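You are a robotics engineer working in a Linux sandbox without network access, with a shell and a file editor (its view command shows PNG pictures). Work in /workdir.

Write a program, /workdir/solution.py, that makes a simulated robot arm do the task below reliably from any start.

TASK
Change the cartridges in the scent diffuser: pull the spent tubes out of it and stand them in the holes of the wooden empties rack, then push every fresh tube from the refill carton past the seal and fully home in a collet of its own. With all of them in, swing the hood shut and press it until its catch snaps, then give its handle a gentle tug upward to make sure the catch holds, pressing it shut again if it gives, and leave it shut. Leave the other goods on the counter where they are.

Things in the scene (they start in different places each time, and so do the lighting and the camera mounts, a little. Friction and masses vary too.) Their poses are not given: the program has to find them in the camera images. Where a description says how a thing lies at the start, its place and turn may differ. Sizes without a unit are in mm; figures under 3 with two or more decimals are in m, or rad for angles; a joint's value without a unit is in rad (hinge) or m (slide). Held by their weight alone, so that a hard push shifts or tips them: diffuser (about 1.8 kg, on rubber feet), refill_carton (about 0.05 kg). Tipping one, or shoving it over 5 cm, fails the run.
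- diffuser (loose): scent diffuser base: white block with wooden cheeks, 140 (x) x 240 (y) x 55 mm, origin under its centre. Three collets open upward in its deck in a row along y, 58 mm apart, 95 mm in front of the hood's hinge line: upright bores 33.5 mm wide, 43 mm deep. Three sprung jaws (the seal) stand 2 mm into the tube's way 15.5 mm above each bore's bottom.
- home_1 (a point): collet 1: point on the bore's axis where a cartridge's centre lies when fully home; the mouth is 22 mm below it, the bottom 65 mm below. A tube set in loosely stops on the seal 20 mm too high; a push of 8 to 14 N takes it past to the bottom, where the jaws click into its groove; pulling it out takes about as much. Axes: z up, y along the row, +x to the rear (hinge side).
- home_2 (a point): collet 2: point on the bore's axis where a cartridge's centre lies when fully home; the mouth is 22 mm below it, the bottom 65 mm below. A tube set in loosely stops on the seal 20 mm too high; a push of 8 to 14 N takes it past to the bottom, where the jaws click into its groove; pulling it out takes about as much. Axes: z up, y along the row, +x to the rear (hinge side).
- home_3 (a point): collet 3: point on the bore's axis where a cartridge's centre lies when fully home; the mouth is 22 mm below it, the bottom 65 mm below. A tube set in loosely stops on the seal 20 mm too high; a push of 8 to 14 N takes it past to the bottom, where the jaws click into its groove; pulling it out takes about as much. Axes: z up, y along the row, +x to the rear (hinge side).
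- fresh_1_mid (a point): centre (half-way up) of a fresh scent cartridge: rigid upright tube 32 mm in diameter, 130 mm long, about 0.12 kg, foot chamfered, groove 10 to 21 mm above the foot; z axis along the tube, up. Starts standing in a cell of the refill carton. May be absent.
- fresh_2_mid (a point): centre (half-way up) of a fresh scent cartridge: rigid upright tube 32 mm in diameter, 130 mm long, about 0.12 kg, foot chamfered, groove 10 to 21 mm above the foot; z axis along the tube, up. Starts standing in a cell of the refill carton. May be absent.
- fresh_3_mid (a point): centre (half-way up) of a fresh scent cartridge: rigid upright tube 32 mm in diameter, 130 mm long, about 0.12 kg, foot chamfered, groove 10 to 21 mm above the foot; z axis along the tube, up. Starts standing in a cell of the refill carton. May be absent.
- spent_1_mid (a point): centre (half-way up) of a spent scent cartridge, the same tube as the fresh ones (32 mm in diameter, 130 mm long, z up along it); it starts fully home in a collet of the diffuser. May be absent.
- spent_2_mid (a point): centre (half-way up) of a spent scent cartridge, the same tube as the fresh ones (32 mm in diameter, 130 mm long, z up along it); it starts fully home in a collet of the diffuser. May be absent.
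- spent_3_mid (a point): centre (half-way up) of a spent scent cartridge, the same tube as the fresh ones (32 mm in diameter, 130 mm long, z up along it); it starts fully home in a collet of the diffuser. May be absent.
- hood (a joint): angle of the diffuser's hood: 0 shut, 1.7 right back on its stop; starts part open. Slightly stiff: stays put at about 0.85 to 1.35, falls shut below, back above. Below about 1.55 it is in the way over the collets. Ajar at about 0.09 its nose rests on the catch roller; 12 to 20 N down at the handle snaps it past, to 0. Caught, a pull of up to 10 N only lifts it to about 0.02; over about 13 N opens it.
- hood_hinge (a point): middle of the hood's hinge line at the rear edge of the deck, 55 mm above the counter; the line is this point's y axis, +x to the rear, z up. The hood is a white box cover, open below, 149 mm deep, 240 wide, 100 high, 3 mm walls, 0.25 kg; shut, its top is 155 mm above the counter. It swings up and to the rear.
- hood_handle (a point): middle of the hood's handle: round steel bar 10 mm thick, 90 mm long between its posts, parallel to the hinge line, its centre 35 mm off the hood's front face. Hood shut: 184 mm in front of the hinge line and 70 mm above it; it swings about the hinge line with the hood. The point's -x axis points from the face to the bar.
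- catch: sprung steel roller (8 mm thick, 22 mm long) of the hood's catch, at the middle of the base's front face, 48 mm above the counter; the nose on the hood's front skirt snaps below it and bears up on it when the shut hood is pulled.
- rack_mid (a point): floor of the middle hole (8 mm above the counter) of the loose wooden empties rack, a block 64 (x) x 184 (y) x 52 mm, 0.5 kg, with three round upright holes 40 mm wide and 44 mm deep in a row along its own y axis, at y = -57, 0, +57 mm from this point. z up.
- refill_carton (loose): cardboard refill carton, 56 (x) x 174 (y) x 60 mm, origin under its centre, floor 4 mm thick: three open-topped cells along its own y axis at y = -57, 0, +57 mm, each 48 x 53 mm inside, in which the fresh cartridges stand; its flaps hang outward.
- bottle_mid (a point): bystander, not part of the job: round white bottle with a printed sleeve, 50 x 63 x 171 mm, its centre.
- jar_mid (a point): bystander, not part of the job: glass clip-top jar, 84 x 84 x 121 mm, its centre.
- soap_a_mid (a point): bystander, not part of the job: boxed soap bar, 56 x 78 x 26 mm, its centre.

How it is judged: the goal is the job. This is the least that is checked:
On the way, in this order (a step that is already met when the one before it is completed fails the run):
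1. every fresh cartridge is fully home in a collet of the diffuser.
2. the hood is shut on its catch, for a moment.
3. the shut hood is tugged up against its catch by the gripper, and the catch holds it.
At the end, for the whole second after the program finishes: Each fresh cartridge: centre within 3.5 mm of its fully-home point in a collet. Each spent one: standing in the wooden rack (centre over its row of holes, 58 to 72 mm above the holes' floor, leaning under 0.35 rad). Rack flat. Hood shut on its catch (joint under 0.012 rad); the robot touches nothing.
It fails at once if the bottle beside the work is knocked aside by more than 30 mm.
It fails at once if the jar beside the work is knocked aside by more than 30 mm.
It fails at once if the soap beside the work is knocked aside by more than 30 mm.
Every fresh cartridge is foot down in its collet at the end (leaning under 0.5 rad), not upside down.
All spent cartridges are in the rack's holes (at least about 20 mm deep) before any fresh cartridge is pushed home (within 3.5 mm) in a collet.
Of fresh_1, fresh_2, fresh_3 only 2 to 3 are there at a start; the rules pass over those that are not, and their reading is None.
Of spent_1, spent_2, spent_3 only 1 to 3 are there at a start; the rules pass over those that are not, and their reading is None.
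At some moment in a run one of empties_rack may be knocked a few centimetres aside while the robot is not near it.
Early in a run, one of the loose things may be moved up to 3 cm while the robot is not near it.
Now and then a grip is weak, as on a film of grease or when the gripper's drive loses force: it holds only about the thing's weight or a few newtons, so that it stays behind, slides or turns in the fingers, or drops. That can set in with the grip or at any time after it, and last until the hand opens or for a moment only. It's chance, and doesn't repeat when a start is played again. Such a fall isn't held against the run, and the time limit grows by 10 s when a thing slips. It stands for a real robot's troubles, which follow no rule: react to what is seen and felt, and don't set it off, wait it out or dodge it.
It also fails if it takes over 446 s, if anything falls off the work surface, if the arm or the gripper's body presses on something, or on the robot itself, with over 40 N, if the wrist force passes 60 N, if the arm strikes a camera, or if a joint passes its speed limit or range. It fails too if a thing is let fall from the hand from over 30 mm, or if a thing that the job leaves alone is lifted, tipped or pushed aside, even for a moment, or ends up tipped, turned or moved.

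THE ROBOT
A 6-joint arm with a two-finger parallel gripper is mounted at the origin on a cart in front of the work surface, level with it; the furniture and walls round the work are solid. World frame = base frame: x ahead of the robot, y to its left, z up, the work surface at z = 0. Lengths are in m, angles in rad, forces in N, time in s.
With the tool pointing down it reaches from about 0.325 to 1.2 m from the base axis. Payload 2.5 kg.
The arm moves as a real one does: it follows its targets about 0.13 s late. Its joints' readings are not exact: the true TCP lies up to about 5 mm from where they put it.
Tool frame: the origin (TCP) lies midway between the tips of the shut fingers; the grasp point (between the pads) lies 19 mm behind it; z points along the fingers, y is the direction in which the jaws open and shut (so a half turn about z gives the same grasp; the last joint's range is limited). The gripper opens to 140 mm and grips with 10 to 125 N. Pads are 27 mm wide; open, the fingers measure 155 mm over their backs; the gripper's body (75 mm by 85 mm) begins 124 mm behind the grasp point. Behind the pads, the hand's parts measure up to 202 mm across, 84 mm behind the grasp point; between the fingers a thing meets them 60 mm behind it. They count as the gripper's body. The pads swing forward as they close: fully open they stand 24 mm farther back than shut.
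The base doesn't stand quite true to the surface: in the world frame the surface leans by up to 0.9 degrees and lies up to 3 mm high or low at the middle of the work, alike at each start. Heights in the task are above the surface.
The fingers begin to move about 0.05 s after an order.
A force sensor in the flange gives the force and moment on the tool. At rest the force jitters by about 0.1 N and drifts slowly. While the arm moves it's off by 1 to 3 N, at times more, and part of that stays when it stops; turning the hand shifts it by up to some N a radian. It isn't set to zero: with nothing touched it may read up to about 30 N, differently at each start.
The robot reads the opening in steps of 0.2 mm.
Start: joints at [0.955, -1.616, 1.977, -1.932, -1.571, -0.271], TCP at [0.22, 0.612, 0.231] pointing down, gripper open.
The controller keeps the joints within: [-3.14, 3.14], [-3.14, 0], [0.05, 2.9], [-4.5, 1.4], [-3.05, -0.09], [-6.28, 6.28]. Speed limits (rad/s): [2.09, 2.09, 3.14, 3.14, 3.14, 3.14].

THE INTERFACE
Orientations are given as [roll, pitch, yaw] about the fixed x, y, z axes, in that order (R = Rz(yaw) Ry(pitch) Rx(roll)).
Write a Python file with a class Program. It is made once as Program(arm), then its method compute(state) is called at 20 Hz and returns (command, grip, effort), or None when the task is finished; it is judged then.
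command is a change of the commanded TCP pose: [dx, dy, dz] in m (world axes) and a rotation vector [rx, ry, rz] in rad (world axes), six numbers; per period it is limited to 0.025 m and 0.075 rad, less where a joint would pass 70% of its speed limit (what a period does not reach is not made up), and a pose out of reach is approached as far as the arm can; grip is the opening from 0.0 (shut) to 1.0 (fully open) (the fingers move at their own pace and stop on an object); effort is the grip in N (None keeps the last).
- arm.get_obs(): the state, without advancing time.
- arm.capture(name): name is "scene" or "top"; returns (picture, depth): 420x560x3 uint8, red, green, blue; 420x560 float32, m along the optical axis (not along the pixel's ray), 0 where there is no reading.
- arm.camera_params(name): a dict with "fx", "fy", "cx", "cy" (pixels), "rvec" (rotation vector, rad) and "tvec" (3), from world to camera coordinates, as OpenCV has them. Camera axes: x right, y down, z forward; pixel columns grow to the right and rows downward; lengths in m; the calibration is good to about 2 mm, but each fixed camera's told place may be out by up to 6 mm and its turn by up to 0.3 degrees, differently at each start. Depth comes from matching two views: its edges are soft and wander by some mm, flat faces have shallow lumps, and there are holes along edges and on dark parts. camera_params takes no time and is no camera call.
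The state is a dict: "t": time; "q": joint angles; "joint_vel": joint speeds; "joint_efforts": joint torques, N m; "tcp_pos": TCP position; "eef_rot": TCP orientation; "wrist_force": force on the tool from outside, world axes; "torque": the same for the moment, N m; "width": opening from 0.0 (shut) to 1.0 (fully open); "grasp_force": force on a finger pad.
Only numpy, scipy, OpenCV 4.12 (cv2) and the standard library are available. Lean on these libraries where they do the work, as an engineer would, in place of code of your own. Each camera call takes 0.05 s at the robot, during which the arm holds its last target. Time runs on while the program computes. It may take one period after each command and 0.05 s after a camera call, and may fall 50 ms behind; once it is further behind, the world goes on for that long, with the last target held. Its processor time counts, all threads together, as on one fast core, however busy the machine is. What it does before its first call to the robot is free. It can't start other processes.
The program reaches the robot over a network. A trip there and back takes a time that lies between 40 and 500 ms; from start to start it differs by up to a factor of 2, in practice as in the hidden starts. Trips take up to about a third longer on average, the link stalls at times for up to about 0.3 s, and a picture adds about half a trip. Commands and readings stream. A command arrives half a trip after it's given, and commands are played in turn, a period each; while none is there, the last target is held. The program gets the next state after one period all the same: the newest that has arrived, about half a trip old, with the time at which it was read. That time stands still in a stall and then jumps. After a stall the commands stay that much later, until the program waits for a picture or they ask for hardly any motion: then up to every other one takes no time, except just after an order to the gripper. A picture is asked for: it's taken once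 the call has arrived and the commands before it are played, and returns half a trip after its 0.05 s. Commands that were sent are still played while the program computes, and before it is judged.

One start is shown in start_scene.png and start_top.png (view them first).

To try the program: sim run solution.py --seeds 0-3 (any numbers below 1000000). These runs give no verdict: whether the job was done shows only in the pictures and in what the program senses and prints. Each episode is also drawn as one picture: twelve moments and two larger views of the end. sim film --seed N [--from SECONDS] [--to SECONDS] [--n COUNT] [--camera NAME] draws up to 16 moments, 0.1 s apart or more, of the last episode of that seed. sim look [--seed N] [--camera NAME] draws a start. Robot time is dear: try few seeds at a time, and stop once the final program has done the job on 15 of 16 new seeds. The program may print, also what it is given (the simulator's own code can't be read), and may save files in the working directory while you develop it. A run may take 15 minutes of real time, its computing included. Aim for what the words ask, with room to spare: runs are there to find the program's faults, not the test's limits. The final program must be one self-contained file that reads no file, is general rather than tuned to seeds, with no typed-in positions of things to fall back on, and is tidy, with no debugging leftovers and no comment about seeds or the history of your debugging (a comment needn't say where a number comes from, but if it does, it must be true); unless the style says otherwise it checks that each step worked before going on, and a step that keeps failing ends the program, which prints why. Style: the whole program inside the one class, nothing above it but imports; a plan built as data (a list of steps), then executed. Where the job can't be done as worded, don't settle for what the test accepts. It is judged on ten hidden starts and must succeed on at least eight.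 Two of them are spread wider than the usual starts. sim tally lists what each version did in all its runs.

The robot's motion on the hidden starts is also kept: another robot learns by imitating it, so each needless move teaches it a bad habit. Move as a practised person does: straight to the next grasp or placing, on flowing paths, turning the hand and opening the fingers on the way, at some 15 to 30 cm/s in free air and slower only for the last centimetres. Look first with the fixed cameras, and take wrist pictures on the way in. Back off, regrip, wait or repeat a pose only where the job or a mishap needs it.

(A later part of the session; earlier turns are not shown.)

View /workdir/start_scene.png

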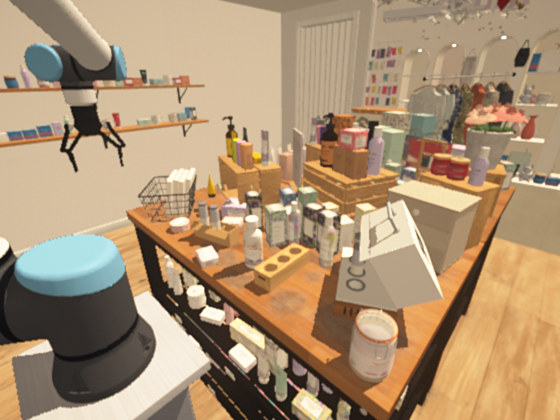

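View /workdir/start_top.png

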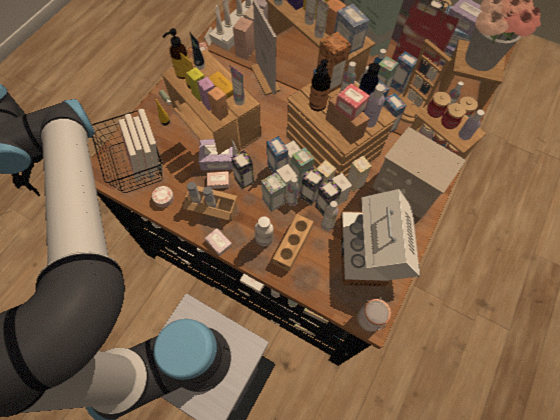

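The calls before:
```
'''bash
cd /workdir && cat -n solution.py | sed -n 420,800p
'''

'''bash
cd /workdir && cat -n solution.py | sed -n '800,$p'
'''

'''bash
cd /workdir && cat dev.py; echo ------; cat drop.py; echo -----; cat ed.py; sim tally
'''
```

```text
   420	        yield from self.hold(0.1)
   421	        self.opening, self.effort, self.held = 0.0, effort, thing
   422	        yield from self.hold(0.3)
   423	
   424	    def release(self, opening):
   425	        yield from self.hold(0.1)
   426	        self.opening, self.held, self.reach = opening, None, None
   427	        yield from self.hold(0.2)
   428	
   429	    # ---------------------------------------------------------- a fallen tube
   430	
   431	    def stand_up_fallen(self):
   432	        """Stands a fallen tube on the counter with a slanted grip.
   433	
   434	        Where there is no room for that grip, it only lays the tube down at a better place.
   435	        """
   436	        yield from self.move(self.route(self.lookout, self.nearest_turn(self.lookout_yaw)))
   437	        view = self.capture("top")
   438	        centre, axis = self.find_fallen(view)
   439	        if axis[2] > 0.95:
   440	            self.tube = self.standing_tube(centre * [1, 1, 0], centre[2] - self.TUBE_LENGTH / 2, 0.0)
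   441	            return
   442	        points = self.cloud(view)
   443	        points = points[(points[:, 0] > 0.28) & (np.linalg.norm((points - self.pos)[:, :2], axis=1) > 0.15)]
   444	        along = np.clip((points - centre) @ axis, -0.065, 0.065)
   445	        others = np.linalg.norm(points - centre - np.outer(along, axis), axis=1) > 0.028
   446	        things = KDTree(points[others & (points[:, 2] > 0.012)])
   447	        counter = KDTree(points[points[:, 2] > -0.008, :2])
   448	
   449	        side = self.unit(self.UP - axis[2] * axis)
   450	        slant = np.arccos(axis[2]) / 2
   451	        stand = self.room(things, *self.hold_pose(centre, axis, side, slant)) > 0.004
   452	        slant = slant if stand else np.pi / 2
   453	        pick = self.hold_pose(centre, axis, side, slant)
   454	        if self.room(things, *pick) < -0.008:
   455	            raise self.Mishap("there is no room to grip the fallen tube")
   456	        spot, drop = self.place_to_set(things, counter, centre, slant, stand)
   457	        if self.rot.apply([0, 1, 0]) @ pick[1].apply([0, 1, 0]) < 0:
   458	            flip = Rotation.from_euler("z", np.pi)
   459	            pick, drop = (pick[0], pick[1] * flip), (drop[0], drop[1] * flip)
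   460	
   461	        self.opening = self.TUBE_OPENING
   462	        yield from self.come_in(*pick)
   463	        yield from self.close(self.TUBE, 20.0)
   464	        self.reach = 0.09
   465	        yield from self.back_out(self.UP)
   466	        yield from self.come_in(drop[0] + 0.009 * self.UP, drop[1], self.UP)
   467	        yield from self.hold(self.lag)
   468	        self.tare = self.wrench()
   469	        yield from self.touch_down(0.02)
   470	        yield from self.release(self.TUBE_OPENING)
   471	        yield from self.back_out(-self.rot.apply(self.UP))
   472	        if stand:
   473	            self.tube = self.standing_tube(spot, 0.0, self.rot.as_euler("xyz")[2])
   474	
   475	    def hold_pose(self, centre, axis, side, slant):
   476	        """Hand pose on a tube, coming from `slant` off its axis (foot to cap) towards `side`."""
   477	        back = np.cos(slant) * axis + np.sin(slant) * side
   478	        jaws = np.cross(axis, side)
   479	        rot = Rotation.from_matrix(np.column_stack([np.cross(back, jaws), jaws, -back]))
   480	        past_axis = 0.009 if slant > 1.5 else 0.002
   481	        return self.to_hand(centre + 0.015 * np.cos(slant) * axis - past_axis * back), rot
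   482	
   483	    def room(self, things, pos, rot):
   484	        """Least clearance of the hand and wrist, as balls, from the things; -1 if the wrist can't go there."""
   485	        balls = np.array([*[(0, y * 0.030, -z, 0.010) for y in (-1, 1) for z in (0.01, 0.03, 0.05)],
   486	                          *[(0, y * 0.045, -z, 0.025) for y in (-1, 1) for z in (0.085, 0.12, 0.15)],
   487	                          *[(0, 0, -z, 0.048) for z in (0.16, 0.21, 0.26, 0.31)],
   488	                          *[(0, 0, -z, 0.07) for z in (0.37, 0.48, 0.42)]])
   489	        centres = pos + rot.apply(balls[:, :3])
   490	        wrist = centres[-1]
   491	        if (not 0.35 < np.hypot(*wrist[:2]) < 0.95
   492	                or np.linalg.norm((wrist - self.cameras["scene"].eye)[:2]) < 0.30):
   493	            return -1.0
   494	        forearm = wrist - 0.12 * self.unit(wrist * [1, 1, 0])
   495	        return np.min(things.query(np.vstack([centres, forearm]))[0] - np.r_[balls[:, 3], 0.13])
   496	
   497	    def place_to_set(self, things, counter, near, slant, stand):
   498	        """The nearest free spot for the tube, standing or lying, and the hand's pose there."""
   499	        spots = self.grid(near * [1, 1, 0], 0.3, 0, 15, 0)
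   500	        rim = self.circle(0, 0, 0, 0.085, 12)[:, :2]
   501	        on_counter = counter.query(spots[:, None, :2] + rim)[0].max(axis=1) < 0.02
   502	        spots = spots[on_counter & (things.query(spots + 0.03 * self.UP)[0] > 0.055)]
   503	        for spot in sorted(spots, key=lambda spot: np.linalg.norm(spot - near)):
   504	            options = []
   505	            for heading in self.circle(0, 0, 0, 1.0, 16)[:, :3]:
   506	                if stand:
   507	                    pose = self.hold_pose(spot + 0.065 * self.UP, self.UP, heading, slant)
   508	                    room = self.room(things, *pose)
   509	                else:
   510	                    centre = spot + self.TUBE_RADIUS * self.UP
   511	                    pose = self.hold_pose(centre, heading, self.UP, slant)
   512	                    ends = things.query([centre + 0.06 * heading, centre - 0.06 * heading])[0]
   513	                    room = min(self.room(things, *pose), ends.min() - 0.02,
   514	                               self.room(things, *self.hold_pose(centre, heading, self.UP, np.pi / 4)))
   515	                options.append((room, pose))
   516	            room, pose = max(options, key=lambda option: option[0])
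   517	            if room > 0.022:
   518	                return spot, pose
   519	        raise self.Mishap("there is no free place for the fallen tube")
   520	
   521	    def upright(self, rot):
   522	        """The hand's rotation with its slant taken out."""
   523	        return Rotation.align_vectors([-self.UP], [rot.apply(self.UP)])[0] * rot
   524	
   525	    def come_in(self, pos, rot, way=None):
   526	        """Travels with the hand upright, slants it above the goal, and comes in along `way`."""
   527	        near = pos + 0.05 * (-rot.apply(self.UP) if way is None else way)
   528	        above = np.r_[near[:2], 0.24]
   529	        yield from self.move(self.route(above, self.upright(rot))
   530	                             + [(above, rot, 0.2), (near, rot, 0.2), (pos, rot, 0.06)])
   531	
   532	    def back_out(self, way):
   533	        near = self.pos + 0.06 * way
   534	        above = np.r_[near[:2], 0.24]
   535	        yield from self.move([(near, self.rot, self.NEAR), (above, self.rot, 0.2),
   536	                              (above, self.upright(self.rot), 0.2)])
   537	
   538	    def find_fallen(self, view):
   539	        """Centre and axis (foot to cap) of a grey, tube-sized thing that was not there at first."""
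   540	        saturation = cv2.cvtColor(cv2.blur(view.rgb, (3, 3)), cv2.COLOR_RGB2HSV)[..., 1]
   541	        seen = view.depth > 0
   542	        points = np.zeros(view.rgb.shape)
   543	        points[seen] = self.cloud(view)
   544	        new = seen & (np.abs(self.first_depth - view.depth) > 0.012) & (saturation < 90)
   545	        new &= (points[..., 2] > 0.012) & (points[..., 2] < 0.145) & (points[..., 0] > 0.28)
   546	        for spot in self.tube_spots():
   547	            new &= np.linalg.norm((points - spot)[..., :2], axis=-1) > 0.024
   548	        local = self.in_diffuser(points)
   549	        new &= (np.abs(local[..., 1]) > 0.13) | (np.abs(local[..., 0] - 0.07) > 0.15) | (
   550	            (local[..., 2] > self.DECK_TOP + 0.012) & (local[..., 0] < 0.06))
   551	        count, labels = cv2.connectedComponents(
   552	            cv2.morphologyEx(new.astype(np.uint8), cv2.MORPH_OPEN, np.ones((3, 3), np.uint8)))
   553	        for blob in sorted((points[labels == i] for i in range(1, count)), key=len, reverse=True):
   554	            centre = blob.mean(axis=0)
   555	            axis = np.linalg.svd(blob - centre, full_matrices=False)[2][0]
   556	            if abs(axis[2]) < 0.12:
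   557	                axis = self.unit(axis * [1, 1, 0])
   558	            along = (blob - centre) @ axis
   559	            low, high = np.percentile(along, [1, 99])
   560	            spread = np.linalg.norm(blob - centre - np.outer(along, axis), axis=1)
   561	            if len(blob) < 80 or not 0.09 < high - low < 0.16 or np.percentile(spread, 90) > 0.022:
   562	                continue
   563	            sight = centre - view.camera.eye
   564	            centre += (low + high) / 2 * axis + 0.011 * self.unit(sight - (sight @ axis) * axis)
   565	            if abs(axis[2]) > 0.7:
   566	                return centre, axis * np.sign(axis[2])
   567	            if axis[2] == 0 and centre[2] < 0.026:
   568	                centre[2] = self.TUBE_RADIUS
   569	            return self.read_fallen(view, centre, axis)
   570	        raise self.Mishap("the tube is nowhere to be seen")
   571	
   572	    def read_fallen(self, view, centre, axis):
   573	        """Refines a lying tube on its outline; its foot has the longer dark end and the label."""
   574	        facing = self.unit(np.cross(np.cross(axis, view.camera.eye - centre), axis))
   575	        side = np.cross(axis, facing)
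   576	        body = centre[2] * self.UP + np.outer(np.linspace(-0.05, 0.05, 25), axis)
   577	        edges = [np.hstack([body + sign * self.TUBE_RADIUS * side, np.tile(axis, (len(body), 1))])
   578	                 for sign in (-1, 1)]
   579	        model = self.model(body + self.TUBE_RADIUS * facing, body + 0.04 * facing, np.vstack(edges), 0.3)
   580	        x, y, turn = self.fit([view], model, [*centre[:2], 0], 0.008, 0.18)[0]
   581	        centre = np.array([x, y, centre[2]])
   582	        axis, side, facing = Rotation.from_euler("z", turn).apply([axis, side, facing])
   583	
   584	        millimetres = np.arange(-120, 121)
   585	        skin = np.array([centre + 0.015 * facing + off * side + np.outer(millimetres / 1000, axis)
   586	                         for off in (-0.006, -0.003, 0.0, 0.003, 0.006)])
   587	        colours = self.sample(view, view.rgb, skin).mean(axis=0) + 1
   588	        pale = np.correlate(colours[:, 2], np.repeat([-1.0, 1, 0, 1, -1], [7, 7, 87, 7, 7]), "same")
   589	        middle = 95 + pale[95:146].argmax()
   590	        tints = colours / colours.sum(axis=1, keepdims=True)
   591	        halves = np.array([tints[middle::-1][:85], tints[middle:][:85]])
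   592	        plain = halves[:, 36:45].mean(axis=(0, 1))
   593	        label = np.linalg.norm(halves[:, 6:30].mean(axis=1) - plain, axis=1)
   594	        dark_end = (np.linalg.norm(halves[:, 50:] - plain, axis=2) < 0.08).sum(axis=1)
   595	        sight = view.camera.eye - centre
   596	        end_face = 28 * (sight @ axis) / (sight @ facing)
   597	        lead = (label[0] - label[1]) / 0.012 + np.clip((dark_end[0] - dark_end[1] + end_face) / 10, -1, 1)
   598	        self.dbg=(0,0,0,lead,label*1000,dark_end,end_face)
   599	        to_cap = axis if lead > 0 else -axis
   600	        return centre + millimetres[middle] / 1000 * axis - 0.005 * to_cap, to_cap
   601	
   602	    # ---------------------------------------------------------------- motion
   603	
   604	    def here(self):
   605	        """The TCP as last read."""
   606	        return self.tilt.inv().apply(self.state["tcp_pos"] - self.origin)
   607	
   608	    def wrench(self):
   609	        return self.tilt.inv().apply([self.state["wrist_force"], self.state["torque"]]).ravel()
   610	
   611	    def force(self):
   612	        """Force on the hand, since the last look."""
   613	        return (self.wrench() - self.tare)[:3]
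   614	
   615	    def to_hand(self, point):
   616	        """Where to send the hand, by its own readings, for it to be at a point that was seen."""
   617	        if not self.sightings:
   618	            return point
   619	        where, offsets = np.array(self.sightings).transpose(1, 0, 2)
   620	        weights = 1 / (np.linalg.norm(where - point[:2], axis=1) ** 2 + 0.1 ** 2) ** 2
   621	        return point + np.r_[np.average(offsets, axis=0, weights=weights), 0.0]
   622	
   623	    def command(self, pos, rot):
   624	        step = self.tilt.apply([pos - self.pos, (rot * self.rot.inv()).as_rotvec()]).ravel()
   625	        self.pos, self.rot = pos, rot
   626	        self.trace.append((self.here()[2], *self.force()))
   627	        return step
   628	
   629	    def hold(self, seconds):
   630	        for _ in range(round(seconds / self.DT)):
   631	            yield self.command(self.pos, self.rot)
   632	
   633	    def creep(self, direction, lead=LEAD):
   634	        """One slow step that stays close to the late readings, which bounds any contact force."""
   635	        room = lead - (self.pos - self.here()) @ direction
   636	        step = np.clip(room, 0.0, self.DT * lead / self.lag)
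   637	        return self.command(self.pos + step * direction, self.rot)
   638	
   639	    def move(self, legs, blend=0.45, opening=None):
   640	        """Follows legs of (position, rotation, speed), their corners rounded over `blend` seconds.
   641	
   642	        The fingers go to `opening` on the way. If what is held gets away, the arm brakes to a stop.
   643	        """
   644	        base = self.rot
   645	        knots = np.array([np.r_[self.pos, 0, 0, 0]]
   646	                         + [np.r_[pos, (rot * base.inv()).as_rotvec()] for pos, rot, _ in legs])
   647	        steps = np.diff(knots, axis=0)
   648	        times = np.maximum(np.linalg.norm(steps[:, :3], axis=1) / [leg[2] for leg in legs],
   649	                           np.linalg.norm(steps[:, 3:] * [1.8, 1.8, 1], axis=1) / self.TURN)
   650	        times = np.r_[0, np.cumsum(times + 1e-6)]
   651	        half = max(1, round(blend / self.DT) // 2)
   652	        ticks = np.arange(1 - half, np.ceil(times[-1] / self.DT) + half + 1) * self.DT
   653	        path = np.column_stack([np.interp(ticks, times, column) for column in knots.T])
   654	        path = uniform_filter1d(path, 2 * half + 1, axis=0, mode="nearest")
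   655	        at, pace = -1.0, 1.0
   656	        while at < len(path) - 1 and pace > 0:
   657	            at = min(at + pace, len(path) - 1)
   658	            if opening is not None and at >= len(path) // 3:
   659	                self.opening = opening
   660	            if self.slipped():
   661	                pace -= 0.125
   662	            pose = np.array([np.interp(at, range(len(path)), column) for column in path.T])
   663	            yield self.command(pose[:3], Rotation.from_rotvec(pose[3:]) * base)
   664	        self.check_held()
   665	
   666	    def route(self, goal, rot, start=None):
   667	        """Legs to a goal: straight in plan, drawn taut over whatever stands in the way."""
   668	        start = self.pos if start is None else start
   669	        length = np.linalg.norm((goal - start)[:2])
   670	        if length < 0.015:
   671	            return [(goal, rot, self.FAST)]
   672	        shares = np.linspace(0, 1, int(length / 0.015) + 2)
   673	        line = start + np.outer(shares, goal - start)
   674	        things = np.vstack([self.obstacles, self.known_obstacles()])
   675	        distance = np.linalg.norm(things[:, :2] - line[:, None, :2], axis=2)
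   676	        margin = np.select([distance < 0.035, distance < 0.055, distance < 0.09],
   677	                           [0.045 + (self.reach or 0.0), 0.035, -0.025], -1.0)
   678	        needed = np.partition(things[:, 2] + margin, -4, axis=1)[:, -4]
   679	        profile = np.column_stack([shares, np.maximum(line[:, 2], needed)])
   680	        corners = ConvexHull(np.vstack([profile, [[0, -1], [1, -1]]])).vertices
   681	        turn = (rot * self.rot.inv()).as_rotvec()
   682	        legs = [(np.r_[line[i, :2], profile[i, 1]],
   683	                 Rotation.from_rotvec(shares[i] * turn) * self.rot, self.FAST)
   684	                for i in sorted(corners) if i < len(shares)]
   685	        return legs + [(goal, rot, self.FAST)]
   686	
   687	    def tube_spots(self):
   688	        """Where tubes are known to stand, the one being moved apart."""
   689	        spots = [*map(self.collet, self.spent | self.loaded), *map(self.hole, self.racked), *self.fresh]
   690	        return [spot for spot in spots if self.tube is None or np.linalg.norm(spot - self.tube.spot) > 0.02]
   691	
   692	    def known_obstacles(self):
   693	        """Points on the tops of the standing tubes and on the hood, which the arm may be hiding."""
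   694	        spots = self.tube_spots() + ([self.tube.spot] if self.tube and self.reach is None else [])
   695	        tops = [self.circle(*p[:2], 0.142, self.TUBE_RADIUS)[:, :3] for p in spots]
   696	        tops += [self.circle(*self.hole(i)[:2], 0.142, radius)[:, :3]      # the rack may be knocked
   697	                 for i in self.racked for radius in (0.035, 0.06)]
   698	        face = self.hood_points(self.hood, 0.149, *np.mgrid[-0.12:0.12:17j, 0:0.1:8j])
   699	        bar = self.hood_points(self.hood, 0.184, np.linspace(-0.05, 0.05, 20), 0.070)
   700	        return np.vstack(tops + [self.place(self.diffuser, np.vstack([face, bar]))])
   701	
   702	    # --------------------------------------------------------------- looking
   703	
   704	    def survey(self):
   705	        """First look, with both cameras: levels and aligns them, and finds the things."""
   706	        self.cameras = {name: self.camera(name) for name in ("top", "scene")}
   707	        views = [self.capture(name) for name in self.cameras]
   708	        trip = (self.arm.get_obs()["t"] - self.state["t"]) / 3
   709	        self.lag = float(np.clip(trip + 0.2, 0.35, 0.8))
   710	        slope_x, slope_y, height = np.mean([self.level(view) for view in views], axis=0)
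   711	        self.tilt = Rotation.from_rotvec([slope_y, -slope_x, 0])
   712	        self.origin = height * self.UP
   713	        self.pos, self.tare = self.here(), self.wrench()
   714	        self.rot = self.tilt.inv() * Rotation.from_euler("xyz", self.state["eef_rot"])
   715	        self.lookout, self.lookout_yaw = self.pos, self.state["eef_rot"][2]
   716	        self.first_depth = views[0].depth
   717	
   718	        models = self.models = (self.rack_model(), self.deck_model())
   719	        rough = self.search_counter(views[0], models)
   720	        poses = np.array([[self.fit([view], model, pose, 0.018, 0.09)[0]
   721	                           for model, pose in zip(models, rough)] for view in views])
   722	        self.rack, self.diffuser = poses.mean(axis=0)
   723	        for view, seen in zip(views, poses):
   724	            self.align(view.camera, seen[:, :2], poses.mean(axis=0)[:, :2])
   725	        self.hood = self.hood_angle(views)
   726	        self.fresh = self.find_fresh(views)
   727	        self.row = np.arctan2(*(self.fresh[-1] - self.fresh[0])[1::-1])
   728	        self.spent, self.loaded, self.racked = set(), set(), set()
   729	        goods = self.standing(views[0])
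   730	        local = self.in_diffuser(goods)
   731	        on_diffuser = (np.abs(local[:, 1]) < 0.135) & (np.abs(local[:, 0] - 0.06) < 0.14)
   732	        self.goods = goods[~on_diffuser]
   733	        self.obstacles = np.vstack([self.goods, self.standing(views[1])])
   734	
   735	    def look(self):
   736	        """A picture from the scene camera, which the arm does not hide; updates all that is known."""
   737	        yield from self.hold(0.15)
   738	        view = self.capture("scene")
   739	        self.state = self.arm.get_obs()
   740	        self.tare = self.wrench()
   741	        self.sight_hand(view)
   742	        if self.hood > 0.7:
   743	            self.diffuser = self.track(view, self.models[1], self.diffuser)
   744	        if not self.loaded:
   745	            self.rack = self.track(view, self.models[0], self.rack)
   746	        self.hood = self.hood_angle([view])
   747	        self.track_fresh(view)
   748	        self.obstacles = np.vstack([self.goods, self.standing(view)])
   749	        return view
   750	
   751	    def sight_hand(self, view):
   752	        """Measures how far the joints' readings and the camera disagree about the hand."""
   753	        points = self.cloud(view) - self.pos
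   754	        low, high = self.COLLAR_SPAN
   755	        points = points[(points[:, 2] > low) & (points[:, 2] < high), :2]
   756	        points = points[np.linalg.norm(points, axis=1) < self.COLLAR_RADIUS + 0.018]
   757	        if len(points) < 150 or self.rot.apply(self.UP)[2] > -0.999:
   758	            return
   759	        circle = least_squares(lambda centre: np.linalg.norm(points - centre, axis=1) - self.COLLAR_RADIUS,
   760	                               [0.0, 0.0], loss="cauchy", f_scale=0.002)
   761	        if np.median(np.abs(circle.fun)) < 0.003:
   762	            self.sightings.append((self.pos[:2] + circle.x, -circle.x))
   763	
   764	    def find_cylinder(self, view, spot, radius, low, high):
   765	        """An upright cylinder near a spot: sideways by its outline, in range by its depth."""
   766	        model = self.cylinder_model(view, spot, radius, low, high)
   767	        seen, score = self.fit([view], model, [*spot[:2], 0], 0.015, 0)
   768	        surface = self.place(seen, model.points[model.weights > 0])
   769	        gaps = self.gaps(view, surface)
   770	        on_it = np.abs(gaps) < 0.012
   771	        if on_it.sum() > 10:
   772	            stretch = np.median(gaps[on_it] / self.project(view, surface)[1][on_it])
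   773	            seen += stretch * (seen - view.camera.eye) * [1, 1, 0]
   774	        return seen, score
   775	
   776	    def track(self, view, model, pose):
   777	        """A thing's pose, changed only if the picture shows that it has been moved."""
   778	        stay = self.fit([view], model, pose, 0.0008, 0.004, rounds=1)[1]
   779	        fits = [self.fit([view], model, pose, 0.015, 0.09, rounds=4)]
   780	        poses = np.vstack([pose, self.grid(pose, 0.08, 0.36, 8, 3)])
   781	        scores = self.evidence(view, model, poses)
   782	        if scores.max() > scores[0] + 0.05:
   783	            poses = self.grid(poses[scores.argmax()], 0.015, 0.15, 4, 4)
   784	            rough = poses[self.evidence(view, model, poses).argmax()]
   785	            fits.append(self.fit([view], model, rough, 0.015, 0.09, rounds=4))
   786	        found, score = max(fits, key=lambda fit: fit[1])
   787	        if score < stay + 0.035:
   788	            return pose
   789	        if np.linalg.norm(found[:2] - pose[:2]) > 0.008:
   790	            return self.fit([view, self.capture("top")], model, found, 0.008, 0.06)[0]
   791	        return found
   792	
   793	    def track_fresh(self, view):
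   794	        if not self.fresh:
   795	            return
   796	        top = self.CARTON_FLOOR + self.TUBE_LENGTH
   797	        shifts = self.grid(np.zeros(3), 0.04, 0, 10, 0)
   798	        models = [self.tube_model(view, spot, top) for spot in self.fresh]
   799	        scores = np.mean([self.evidence(view, model, shifts + spot)
   800	                          for model, spot in zip(models, self.fresh)], axis=0)
```

```text
   800	                          for model, spot in zip(models, self.fresh)], axis=0)
   801	        shift = shifts[scores.argmax()]
   802	        if np.linalg.norm(shift) > 0.006 and scores.max() > scores[len(scores) // 2] + 0.2:
   803	            self.fresh = [self.fit([view], model, spot + shift, 0.01, 0)[0]
   804	                          for model, spot in zip(models, self.fresh)]
   805	
   806	    def top_at(self, view, spot):
   807	        """Height of the top of a tube that stands at a spot, or None if there is none."""
   808	        offset = self.cloud(view) - spot
   809	        heights = offset[np.hypot(offset[:, 0], offset[:, 1]) < 0.012, 2]
   810	        heights = heights[(heights > 0.115) & (heights < 0.18)]
   811	        return float(np.percentile(heights, 60)) if len(heights) >= 5 else None
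   812	
   813	    def check_racked(self, view):
   814	        """Objects if the camera sees through the place where a spent tube should stand."""
   815	        points = self.cloud(view)
   816	        points = points[(points[:, 2] > 0.08) & (points[:, 2] < 0.15)]
   817	        for spot in map(self.hole, self.racked):
   818	            hidden = np.any(self.gaps(view, spot + np.outer([0.09, 0.11, 0.13], self.UP)) < 0)
   819	            if not hidden and np.sum(np.linalg.norm((points - spot)[:, :2], axis=1) < 0.035) < 10:
   820	                raise self.Mishap("a spent tube is missing from the rack")
   821	
   822	    def find_held(self, view):
   823	        """Where the held tube's foot is. Also notices if the tube has slid in the fingers."""
   824	        tcp = 2 * self.pos - self.to_hand(self.pos)
   825	        foot = self.pos[2] - self.reach
   826	        seen, score = self.find_cylinder(view, tcp, self.TUBE_RADIUS, foot + 0.02, foot + 0.07)
   827	        if score < 0.5:
   828	            return tcp
   829	        sight = self.unit((seen - view.camera.eye) * [1, 1, 0])
   830	        heights = np.arange(self.pos[2] - 0.02, self.pos[2] - 0.14, -0.001)
   831	        gaps = self.gaps(view, seen - 0.014 * sight + np.outer(heights, self.UP))
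   832	        on_tube = uniform_filter1d((~(gaps > 0.027)).astype(float), 9) > 0.5
   833	        reach = self.pos[2] - heights[on_tube.argmin()]
   834	        self.raw=(reach,score,seen-tcp)
   835	        if reach > self.reach + 0.008:
   836	            self.reach = reach
   837	        # Depth is less sure than the outline, and the jaws centre the tube but the pads do not.
   838	        axes = np.array([sight[:2], [-sight[1], sight[0]]])
   839	        distance = np.linalg.norm(seen - view.camera.eye)
   840	        noise = axes.T @ np.diag([0.0028 * distance ** 2, 0.0006]) ** 2 @ axes
   841	        hand = self.rot.as_matrix()[:2, :2]
   842	        doubt = hand @ np.diag([0.004, 0.0022]) ** 2 @ hand.T
   843	        return np.r_[tcp[:2] + doubt @ np.linalg.solve(doubt + noise, (seen - tcp)[:2]), foot]
   844	
   845	    def search_counter(self, view, models):
   846	        """Rough poses of the rack and the diffuser, wherever the counter is in reach."""
   847	        x, y = np.mgrid[0.3:0.9:0.008, -0.7:0.7:0.008]
   848	        at_deck = np.abs(self.gaps(view, np.stack([x, y, 0 * x + 0.054], axis=-1))) < 0.009
   849	        likely = cv2.blur(at_deck.astype(np.float32), (9, 9)) > 0.2
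   850	        found = []
   851	        for model, full_turn in zip(models, (np.pi, 2 * np.pi)):
   852	            yaws = np.arange(0, full_turn, 0.09)
   853	            middles = np.column_stack([x[likely], y[likely]])
   854	            poses = np.vstack([np.column_stack([middles - self.place([0, 0, a], model.middle)[:2],
   855	                                                np.full(len(middles), a)]) for a in yaws])
   856	            scores = self.evidence(view, model, poses)
   857	            fits = []
   858	            for _ in range(3):
   859	                pose = poses[scores.argmax()]
   860	                scores[np.linalg.norm(poses[:, :2] - pose[:2], axis=1) < 0.03] = -1
   861	                pose, score = self.fit([view], model, pose, 0.015, 0.09, rounds=3)
   862	                fits.append((score + self.evidence(view, model, pose), pose))
   863	            score, pose = max(fits, key=lambda fit: fit[0])
   864	            if score < 0.6:
   865	                raise self.Mishap(f"the {model.name} is not to be seen")
   866	            found.append(pose)
   867	        return found
   868	
   869	    def find_fresh(self, views):
   870	        """The fresh tubes: narrow tops at the right height that stand in something cardboard."""
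   871	        top = self.CARTON_FLOOR + self.TUBE_LENGTH
   872	        points = self.cloud(views[0])
   873	        taller = points[points[:, 2] > top + 0.018]
   874	        points = points[(np.abs(points[:, 2] - top) < 0.008)
   875	                        & (np.hypot(points[:, 0], points[:, 1]) < 1.0)]
   876	        poses = np.unique(np.round(points * [1, 1, 0] / 0.004), axis=0) * 0.004
   877	        scores = self.evidence(views[0], self.tube_model(views[0], poses.mean(axis=0), top), poses)
   878	        hsv = cv2.cvtColor(views[0].rgb, cv2.COLOR_RGB2HSV)
   879	        tubes = []
   880	        while scores.max() > 0.45:
   881	            spot = poses[scores.argmax()]
   882	            scores[np.linalg.norm(poses - spot, axis=1) < 0.03] = 0
   883	            spot, score = self.fit(views, lambda view: self.tube_model(view, spot, top), spot, 0.01, 0)
   884	            around = np.vstack([self.circle(*spot[:2], 0.055, r)[:, :3] for r in (0.022, 0.027, 0.032)])
   885	            hue, saturation, _ = self.sample(views[0], hsv, around).T
   886	            gaps = self.gaps(views[0], around)
   887	            cardboard = np.mean((np.abs(gaps - 0.008) < 0.022) & (saturation > 70) & (hue < 35))
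   888	            above = np.sum(np.linalg.norm((taller - spot)[:, :2], axis=1) < 0.025)
   889	            if score > 0.75 and cardboard > 0.2 and above < 10:
   890	                tubes.append((score + cardboard, spot))
   891	        tubes = [spot for _, spot in sorted(tubes, key=lambda tube: -tube[0])]
   892	        tubes = [spot for spot in tubes if np.linalg.norm(spot - tubes[0]) < 0.135][:3]
   893	        if len(tubes) < 2:
   894	            raise self.Mishap("the fresh tubes are not to be seen")
   895	        along = max((a - b for a in tubes for b in tubes), key=np.linalg.norm)
   896	        return sorted(tubes, key=lambda spot: spot @ along)
   897	
   898	    def hood_angle(self, views):
   899	        angles = np.arange(-0.1, 1.8, 0.01)
   900	        y, up = np.mgrid[-0.105:0.105:10j, 0.012:0.088:5j]
   901	        points = np.array([np.vstack([self.hood_points(a, 0.149, y, up),
   902	                                      self.hood_points(a, 1.5 * up, y, 0.1),
   903	                                      self.hood_points(a, 0.149, y[:, 0], -0.035),
   904	                                      self.hood_points(a, 0.149, y[:, 0], 0.115)]) for a in angles])
   905	        weights = np.r_[np.ones(2 * y.size), -np.ones(2 * len(y))]
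   906	        scores = sum(self.agreement(view, self.place(self.diffuser, points)) @ weights
   907	                     for view in views)
   908	        return angles[uniform_filter1d(scores, 3).argmax()]
   909	
   910	    def in_diffuser(self, points):
   911	        return self.place([0, 0, -self.diffuser[2]], points - [*self.diffuser[:2], 0])
   912	
   913	    def standing(self, view):
   914	        """Points of whatever stands on the counter, thinned out and without the hand."""
   915	        points = self.cloud(view)
   916	        points = points[(points[:, 2] > 0.04) & (points[:, 2] < 0.3) & (points[:, 0] > 0.28)
   917	                        & (np.hypot(points[:, 0], points[:, 1]) < 0.9)]
   918	        offset = points - self.pos
   919	        distance = np.hypot(offset[:, 0], offset[:, 1])
   920	        hand = (distance < 0.10) & (offset[:, 2] > -0.015)
   921	        held = (distance < 0.035) & (offset[:, 2] > -0.13) & (self.reach is not None)
   922	        return np.unique(np.round(points[~hand & ~held] / 0.007), axis=0) * 0.007
   923	
   924	    # ---------------------------------------------------------------- models
   925	    # A model has points with weights (on its surface: positive, in the air around it: negative)
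   926	    # and edges as rows of (point, direction).
   927	
   928	    @staticmethod
   929	    def circle(x, y, z, radius, count=24):
   930	        a = np.linspace(0, 2 * np.pi, count, endpoint=False)
   931	        return np.column_stack([x + radius * np.cos(a), y + radius * np.sin(a), 0 * a + z,
   932	                                -np.sin(a), np.cos(a), 0 * a])
   933	
   934	    def outline(self, corners, spacing):
   935	        rows = []
   936	        for a, b in zip(np.array(corners[:-1]), np.array(corners[1:])):
   937	            points = np.linspace(a, b, int(np.linalg.norm(b - a) / spacing) + 2)[1:-1]
   938	            rows.append(np.hstack([points, np.tile(self.unit(b - a), (len(points), 1))]))
   939	        return np.vstack(rows)
   940	
   941	    def rectangle(self, half_x, half_y, z, spacing):
   942	        signs = [(1, 1), (-1, 1), (-1, -1), (1, -1), (1, 1)]
   943	        return self.outline([(i * half_x, j * half_y, z) for i, j in signs], spacing)
   944	
   945	    @staticmethod
   946	    def model(surface, air, edges, trust_depth=1.0, bright_left=False, **extra):
   947	        weights = np.r_[np.full(len(surface), 0.55 / len(surface)), np.full(len(air), -0.45 / len(air))]
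   948	        return SimpleNamespace(points=np.vstack([surface[:, :3], air[:, :3]]), weights=weights,
   949	                               edges=edges, trust_depth=trust_depth, bright_left=bright_left, **extra)
   950	
   951	    def rack_model(self):
   952	        z = self.RACK_TOP
   953	        air = [self.rectangle(0.043, 0.103, z, 0.025)]
   954	        air += [self.circle(x, y, z, 0.007, 4) for x, y, _ in self.HOLES]
   955	        surface = [self.rectangle(0.026, 0.085, z, 0.015), self.rectangle(0.032, 0.092, z / 2, 0.02)]
   956	        edges = [self.rectangle(0.032, 0.092, z, 0.005), self.rectangle(0.032, 0.092, 0, 0.012)]
   957	        edges += [self.outline([(x, y, 0), (x, y, z)], 0.005)
   958	                  for x in (-0.032, 0.032) for y in (-0.092, 0.092)]
   959	        edges += [self.circle(x, y, z, 0.020) for x, y, _ in self.HOLES]
   960	        return self.model(np.vstack(surface), np.vstack(air), np.vstack(edges),
   961	                          trust_depth=0.15, name="rack", middle=np.zeros(3))
   962	
   963	    def deck_model(self):
   964	        z = self.DECK_TOP
   965	
   966	        def front(grow, spacing):
   967	            x, y = -0.0705 - grow, 0.12 + grow
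   968	            return self.outline([(0.02, y, z), (x, y, z), (x, -y, z), (0.02, -y, z)], spacing)
   969	
   970	        clockwise = [1, 1, 1, -1, -1, -1]
   971	        rings = [self.circle(x, y, z + 0.0005, 0.0237, 40) * clockwise for x, y, _ in self.COLLETS]
   972	        surface = [front(-0.006, 0.016), front(-0.016, 0.03), front(0, 0.025)]
   973	        surface[-1][:, 2] = z / 2
   974	        return self.model(np.vstack(surface), front(0.012, 0.016),
   975	                          np.vstack(rings + [front(0.0008, 0.006)]),
   976	                          trust_depth=0.05, bright_left=True, name="diffuser", middle=np.array([-0.045, 0.0, 0.0]))
   977	
   978	    def cylinder_model(self, view, spot, radius, low, high):
   979	        """The side of an upright cylinder near a spot, as the view sees it."""
   980	        sight = self.unit((spot - view.camera.eye) * [1, 1, 0])
   981	        side = np.cross(self.UP, sight)
   982	        levels = np.outer(np.linspace(low, high, 14), self.UP)
   983	        surface = [levels + radius * (np.sin(a) * side - np.cos(a) * sight)
   984	                   for a in np.linspace(-0.5, 0.5, 5)]
   985	        air = [levels[::3] + sign * (radius + 0.010) * side for sign in (-1, 1)]
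   986	        edges = [np.hstack([levels + sign * radius * side, np.tile(self.UP, (len(levels), 1))])
   987	                 for sign in (-1, 1)]
   988	        return self.model(np.vstack(surface), np.vstack(air), np.vstack(edges))
   989	
   990	    def tube_model(self, view, spot, top):
   991	        """The upper part of a standing tube."""
   992	        side = self.cylinder_model(view, spot, self.TUBE_RADIUS, top - 0.055, top - 0.006)
   993	        surface = [self.circle(0, 0, top, r, 8)[:, :3] for r in (0.004, 0.009)]
   994	        if view.camera is self.cameras["scene"]:
   995	            surface.append(side.points[side.weights > 0][::3])
   996	        return self.model(np.vstack(surface), self.circle(0, 0, top + 0.002, 0.027, 16),
   997	                          np.vstack([side.edges, self.circle(0, 0, top, self.TUBE_RADIUS)]))
   998	
   999	    def hood_points(self, angle, ahead, y, up):
  1000	        """Points given ahead of and above the shut hood's hinge, in the diffuser's frame."""
  1001	        ahead, y, up = np.broadcast_arrays(ahead, y, up)
  1002	        c, s = np.cos(angle), np.sin(angle)
  1003	        return np.stack([0.070 - ahead * c + up * s, y, self.DECK_TOP + ahead * s + up * c],
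  1004	                        axis=-1).reshape(-1, 3)
  1005	
  1006	    # ---------------------------------------------------------------- vision
  1007	
  1008	    def camera(self, name):
  1009	        p = self.arm.camera_params(name)
  1010	        rot = cv2.Rodrigues(np.array(p["rvec"], float))[0]
  1011	        matrix = np.array([[p["fx"], 0, p["cx"]], [0, p["fy"], p["cy"]], [0, 0, 1]])
  1012	        return SimpleNamespace(matrix=matrix, rot=rot, eye=-rot.T @ np.ravel(p["tvec"]))
  1013	
  1014	    def capture(self, name):
  1015	        rgb, depth = self.arm.capture(name)
  1016	        image = cv2.resize(np.sqrt(rgb + np.float32(8)), None, fx=2, fy=2,
  1017	                           interpolation=cv2.INTER_CUBIC)
  1018	        image = cv2.GaussianBlur(image, (0, 0), 0.8)
  1019	        slopes = [cv2.Sobel(image, -1, i, 1 - i, scale=0.25) for i in (1, 0)]
  1020	        return SimpleNamespace(camera=self.cameras[name], rgb=rgb, depth=depth, slopes=slopes)
  1021	
  1022	    def level(self, view):
  1023	        """Fits the counter's plane and moves the camera so that the plane becomes z = 0."""
  1024	        points = self.cloud(view)
  1025	        points = points[(np.abs(points[:, 2]) < 0.025) & (points[:, 0] > 0.3)
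  1026	                        & (np.hypot(points[:, 0], points[:, 1]) < 0.9)]
  1027	        terms = np.column_stack([points[:, :2], np.ones(len(points))])
  1028	        keep = np.ones(len(points), bool)
  1029	        for band in (0.01, 0.006, 0.004, 0.004, 0.004):
  1030	            plane = np.linalg.lstsq(terms[keep], points[keep, 2], rcond=None)[0]
  1031	            keep = np.abs(points[:, 2] - terms @ plane) < band
  1032	        tilt = Rotation.from_rotvec([plane[1], -plane[0], 0]).as_matrix()
  1033	        view.camera.eye = tilt.T @ (view.camera.eye - plane[2] * self.UP)
  1034	        view.camera.rot = view.camera.rot @ tilt
  1035	        return plane
  1036	
  1037	    def align(self, camera, seen, agreed):
  1038	        """Slides and turns a camera so that two points it has seen fall where it was agreed."""
  1039	        turn = np.angle(complex(*(agreed[1] - agreed[0])) / complex(*(seen[1] - seen[0])))
  1040	        turn = Rotation.from_euler("z", np.clip(turn, -0.008, 0.008))
  1041	        camera.eye = turn.apply(camera.eye - [*seen[1], 0]) + [*agreed[1], 0]
  1042	        camera.rot = camera.rot @ turn.inv().as_matrix()
  1043	
  1044	    @staticmethod
  1045	    def cloud(view):
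  1046	        rows, columns = np.nonzero(view.depth)
  1047	        rays = np.column_stack([columns, rows, np.ones(len(rows))])
  1048	        back = np.linalg.inv(view.camera.matrix @ view.camera.rot)
  1049	        return (rays * view.depth[rows, columns, None]) @ back.T + view.camera.eye
  1050	
  1051	    @staticmethod
  1052	    def project(view, points):
  1053	        camera = view.camera
  1054	        image = (points - camera.eye.astype(np.float32)) @ (camera.matrix @ camera.rot).T.astype(np.float32)
  1055	        return image[..., :2] / image[..., 2:], image[..., 2]
  1056	
  1057	    def sample(self, view, image, points):
  1058	        """An image's values where the points appear; zero outside it."""
  1059	        at = self.project(view, points)[0].astype(np.float32)
  1060	        rows = at.reshape(-1, at.shape[-2], 2)
  1061	        values = [cv2.remap(image, rows[i:i + 30000], None, cv2.INTER_NEAREST)
  1062	                  for i in range(0, len(rows), 30000)]
  1063	        return np.concatenate(values).reshape(at.shape[:-1] + image.shape[2:])
  1064	
  1065	    def gaps(self, view, points):
  1066	        """How far behind each point the seen surface lies; NaN where there is no reading."""
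  1067	        depth = self.sample(view, view.depth, points)
  1068	        return np.where(depth > 0, depth - self.project(view, points)[1], np.nan)
  1069	
  1070	    def agreement(self, view, points):
  1071	        """Towards 1 for points on the seen surface, -1 for points in the air, 0 for hidden ones."""
  1072	        gaps = self.gaps(view, points) / 0.008
  1073	        return np.nan_to_num(np.exp(-gaps ** 2) - np.clip(gaps - 1, 0, 1))
  1074	
  1075	    def evidence(self, view, model, poses):
  1076	        return self.agreement(view, self.place(poses, model.points)) @ model.weights
  1077	
  1078	    def fit(self, views, model, pose, span, turn, rounds=6):
  1079	        """Refines a pose, coarse to fine; returns it with its score."""
  1080	        pose, parts = np.array(pose, float), []
  1081	        for view in views:
  1082	            shape = model(view) if callable(model) else model
  1083	            edges = shape.edges[~(self.gaps(view, self.place(pose, shape.edges[:, :3])) < -0.035)]
  1084	            ends = [self.project(view, self.place(pose, edges[:, :3] + d * edges[:, 3:]))[0]
  1085	                    for d in (-0.002, 0.002)]
  1086	            parts.append((view, shape, edges[:, :3], self.unit(ends[1] - ends[0])))
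  1087	        count = int(np.ceil(span / 0.0025))
  1088	        for _ in range(rounds):
  1089	            poses = self.grid(pose, span, turn, count, min(count, 3))
  1090	            scores = np.zeros(len(poses))
  1091	            for view, shape, points, along in parts:
  1092	                scores += shape.trust_depth * self.evidence(view, shape, poses)
  1093	                if len(points):
  1094	                    at = self.project(view, self.place(poses, points))[0] * 2 + 0.5
  1095	                    dx, dy = (cv2.remap(s, at, None, cv2.INTER_LINEAR) for s in view.slopes)
  1096	                    across = dx * along[:, 1:] - dy * along[:, :1]
  1097	                    sharp = (np.maximum(across.sum(axis=-1) / np.sqrt(3), 0) if shape.bright_left
  1098	                             else np.linalg.norm(across, axis=-1))
  1099	                    scores += (sharp / (sharp + 2)).sum(axis=1) / len(shape.edges)
  1100	            pose = poses[scores.argmax()]
  1101	            span, turn, count = 1.3 * span / count, 1.3 * turn / min(count, 3), 2
  1102	        return pose, scores.max() / len(views)
  1103	
  1104	    @staticmethod
  1105	    def grid(pose, span, turn, count, turns):
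  1106	        shifts = np.linspace(-span, span, 2 * count + 1)
  1107	        yaws = np.linspace(-turn, turn, 2 * turns + 1) if turn else [0.0]
  1108	        return pose + np.stack(np.meshgrid(shifts, shifts, yaws), axis=-1).reshape(-1, 3)
  1109	
  1110	    @staticmethod
  1111	    def place(poses, points):
  1112	        """Points of a thing at one pose or at many."""
  1113	        poses, points = np.asarray(poses, np.float32), np.asarray(points, np.float32)
  1114	        x, y, yaw = poses.T[..., None] if poses.ndim > 1 else poses
  1115	        c, s = np.cos(yaw), np.sin(yaw)
  1116	        px, py, pz = np.moveaxis(points, -1, 0)
  1117	        return np.stack(np.broadcast_arrays(x + c * px - s * py, y + s * px + c * py, pz), axis=-1)
  1118	
  1119	    @staticmethod
  1120	    def unit(vectors):
  1121	        return vectors / np.linalg.norm(vectors, axis=-1, keepdims=True)
```

```text
import sys,pickle,time,os; sys.path.insert(0,'/workdir')
import numpy as np, solution
np.set_printoptions(precision=1,suppress=True,linewidth=200)
class Program(solution.Program):
    def __init__(s,arm):
        fn='/workdir/data/run_%d.pkl'%(abs(arm.camera_params('top')['tvec'][0])*1e9%1e4);s.f=open(fn,'wb');print(fn);super().__init__(arm)
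    def compute(s,st):
        c=super().compute(st)
        g=s.script;names=[]
        while g is not None and hasattr(g,'gi_code'):names.append(g.gi_code.co_name);g=g.gi_yieldfrom
        if c is not None and hasattr(s,'pos'):
            tag=[n for n in names if n not in('run','move','hold')]
            pickle.dump((tag[-1] if tag else '',st,s.tilt.apply(s.pos)+s.origin,s.opening),s.f);s.f.flush()
        return c
    def capture(s,n):
        v=super().capture(n);pickle.dump({'name':n,n:(v.rgb,v.depth),n+'_p':s.arm.camera_params(n),'st':s.arm.get_obs()},s.f);return v
    def look(s):
        r0,d0,f0=s.rack.copy(),s.diffuser.copy(),np.array(s.fresh);n=len(s.sightings)
        v=yield from super().look()
        print('%.1f look'%s.state['t'],'hood %.2f'%s.hood,'hand',s.sightings[-1][1]*1000 if len(s.sightings)>n else None,'d',(s.diffuser-d0)*1000,'r',(s.rack-r0)*1000,[None if h is None else round(h*1000) for h in(s.top_at(v,s.collet(i)) for i in range(3))])
        if len(f0) and abs(f0-s.fresh).max()>0:print('   CARTON',(s.fresh-f0).ravel()*1000)
        return v
    def find_held(s,v):
        r=s.reach;f=super().find_held(v);print('   held',(f-(2*s.pos-s.to_hand(s.pos)))[:2]*1000,'reach %.0f>%.0f raw %.0f sc %.2f'%(r*1000,s.reach*1000,s.raw[0]*1000,s.raw[1]),s.raw[2][:2]*1000);return f
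    def enter(s,*a):
        t=s.state['t'];n=len(s.trace);p=s.pos;r=yield from super().enter(*a);print('   enter %.1fs peak %.1f'%(s.state['t']-t,np.array(s.trace[n:])[:,3].max()),s.force(),'moved',(s.pos-p)[:2]*1000);return r
    def press(s,legs,d,h,*a):
        t=s.state['t'];n=len(s.trace);r=yield from super().press(legs,d,h,*a);T=np.array(s.trace[n:]);T=T[T[:,0]<h+.025];f=-T[:,1:]@d
        print('   press %.1fs peak %.1f at %.1f, end %.1f'%(s.state['t']-t,f.max(),(T[f.argmax(),0]-h)*1000,(s.pos[2]-h)*1000),s.force());return r
    def tug_handle(s):
        t=s.state['t'];n=len(s.trace);z=s.pos[2];yield from super().tug_handle();T=np.array(s.trace[n:]);f=T[:,1:]@s.shutting()
        print('   tug %.1fs lag %.2f'%(s.state['t']-t,s.lag),f[::6],'rise %.1f'%((T[:,0].max()-z)*1000))
------
import sys; sys.path.insert(0,'/workdir')
import numpy as np, dev, cv2
from scipy.spatial import KDTree
from scipy.spatial.transform import Rotation
class Program(dev.Program):
    """Test rig: stands the first tube on the counter, nudges it over, then reports a slip."""
    rigged=False
    def line_up(s,target,rot,hover,mouth):
        rng=np.random.default_rng(int(abs(s.diffuser[0])*1e6))
        fresh=mouth==s.DECK_TOP
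        if s.rigged or not fresh:
            return (yield from super().line_up(target,rot,hover,mouth))
        s.rigged=True
        T=KDTree(np.vstack([s.obstacles,s.known_obstacles(),s.place(s.diffuser,s.models[1].edges[:,:3])])[:,:2])
        best=[]
        for k in range(3000):
            p=np.array([rng.uniform(.36,.55),rng.uniform(-.2,.3),0]);a=rng.uniform(0,6.28);d=np.array([np.cos(a),np.sin(a),0])
            L=p+np.outer(np.linspace(-.02,.16,8),d)
            if L[:,0].min()>.36 and L[:,1].max()<.1 and L[:,0].max()<.55 and np.linalg.norm(L[:,:2]-[.365,.15],axis=1).min()>.09:best.append((min(T.query(L[:,:2])[0].min(),.045)+rng.random()*.004,p,d,a))
        _,p,d,a=max(best,key=lambda b:b[0]);print('RIG',p*1000,'cap toward %.0f deg'%np.degrees(a),_)
        r=s.nearest_turn(a);g=s.to_hand(p)+(s.reach+.005)*s.UP
        yield from s.move([(s.pos+.012*s.UP,s.rot,.05)]+s.route(g+.06*s.UP,r,s.pos+.012*s.UP)+[(g,r,.08)])
        yield from s.release(.056);yield from s.hold(.3)
        yield from s.move([(g+.07*s.UP,r,.1),(g+.07*s.UP-.045*d,r,.1)]);s.opening=0.
        yield from s.move([(g+.035*s.UP-.045*d,r,.1),(g+.035*s.UP+.005*d,r,.05),(g+.12*s.UP,r,.1)])
        raise s.Mishap('rigged drop')
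    def find_fallen(s,v):
        f=6
        try: c,a=super().find_fallen(v)
        except s.Mishap:
            cv2.imwrite(s.f.name.replace('data','pics').replace('.pkl','.png'),cv2.resize(v.rgb[130:350,130:450,::-1],None,fx=3,fy=3));raise
        print('FALLEN',c*1000,'%.0f deg'%np.degrees(np.arctan2(a[1],a[0])),a[2],s.dbg[3:] if hasattr(s,'dbg') else '')
        u=s.project(v,c)[0].astype(int);im=cv2.resize(v.rgb[u[1]-40:u[1]+40,u[0]-40:u[0]+40,::-1],None,fx=f,fy=f,interpolation=cv2.INTER_CUBIC)
        for k,col in((-.065,(0,0,255)),(.065,(0,255,0))):cv2.circle(im,tuple(((s.project(v,c+k*a)[0]-u+40.5)*f).astype(int).tolist()),3,col,-1)
        cv2.imwrite(s.f.name.replace('data','pics').replace('.pkl','_%d.png'%s.state['t']),im);return c,a
-----
class Ed:
    def __init__(s,fn='solution.py'):s.fn=fn;s.s=open(fn).read()
    def rep(s,a,b):
        assert a in s.s,a
        s.s=s.s.replace(a,b)
    def sub(s,a,b,new):
        i=s.s.index(a);j=s.s.index(b,i);s.s=s.s[:i]+new+s.s[j:]
    def save(s):open(s.fn,'w').write(s.s)
version 1, cap.py: 12 runs, on seeds 0-11; peak wrist force 0 N, highest fall 0 mm, largest shift of a thing to be left alone 0 mm
version 2, exp1.py: 1 runs, on seeds 5; peak wrist force 60 N, highest fall 0 mm, largest shift of a thing to be left alone 0 mm
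version 3, exp1.py: 1 runs, on seeds 5; peak wrist force 60 N, highest fall 0 mm, largest shift of a thing to be left alone 0 mm
version 4, exp1.py: 1 runs, on seeds 5; peak wrist force 62 N, highest fall 0 mm, largest shift of a thing to be left alone 0 mm
version 5, exp2.py: 1 runs, on seeds 5; peak wrist force 63 N, highest fall 0 mm, largest shift of a thing to be left alone 0 mm
version 6, dev.py: 1 runs, on seeds 5; peak wrist force 39 N, highest fall 1 mm, largest shift of a thing to be left alone 0 mm
version 7, dev.py: 4 runs, on seeds 0-3; peak wrist force 67 N, highest fall 3 mm, largest shift of a thing to be left alone 0 mm
version 8, dev.py: 10 runs, on seeds 0,2-4,12-17; peak wrist force 32 N, highest fall 11 mm, largest shift of a thing to be left alone 0 mm
version 9, drop.py: 2 runs, on seeds 9,11; peak wrist force 30 N, highest fall 4 mm, largest shift of a thing to be left alone 0 mm
version 10, cap.py: 24 runs, on seeds 100-123; peak wrist force 0 N, highest fall 0 mm, largest shift of a thing to be left alone 0 mm
The program as it stands hasn't run.
```

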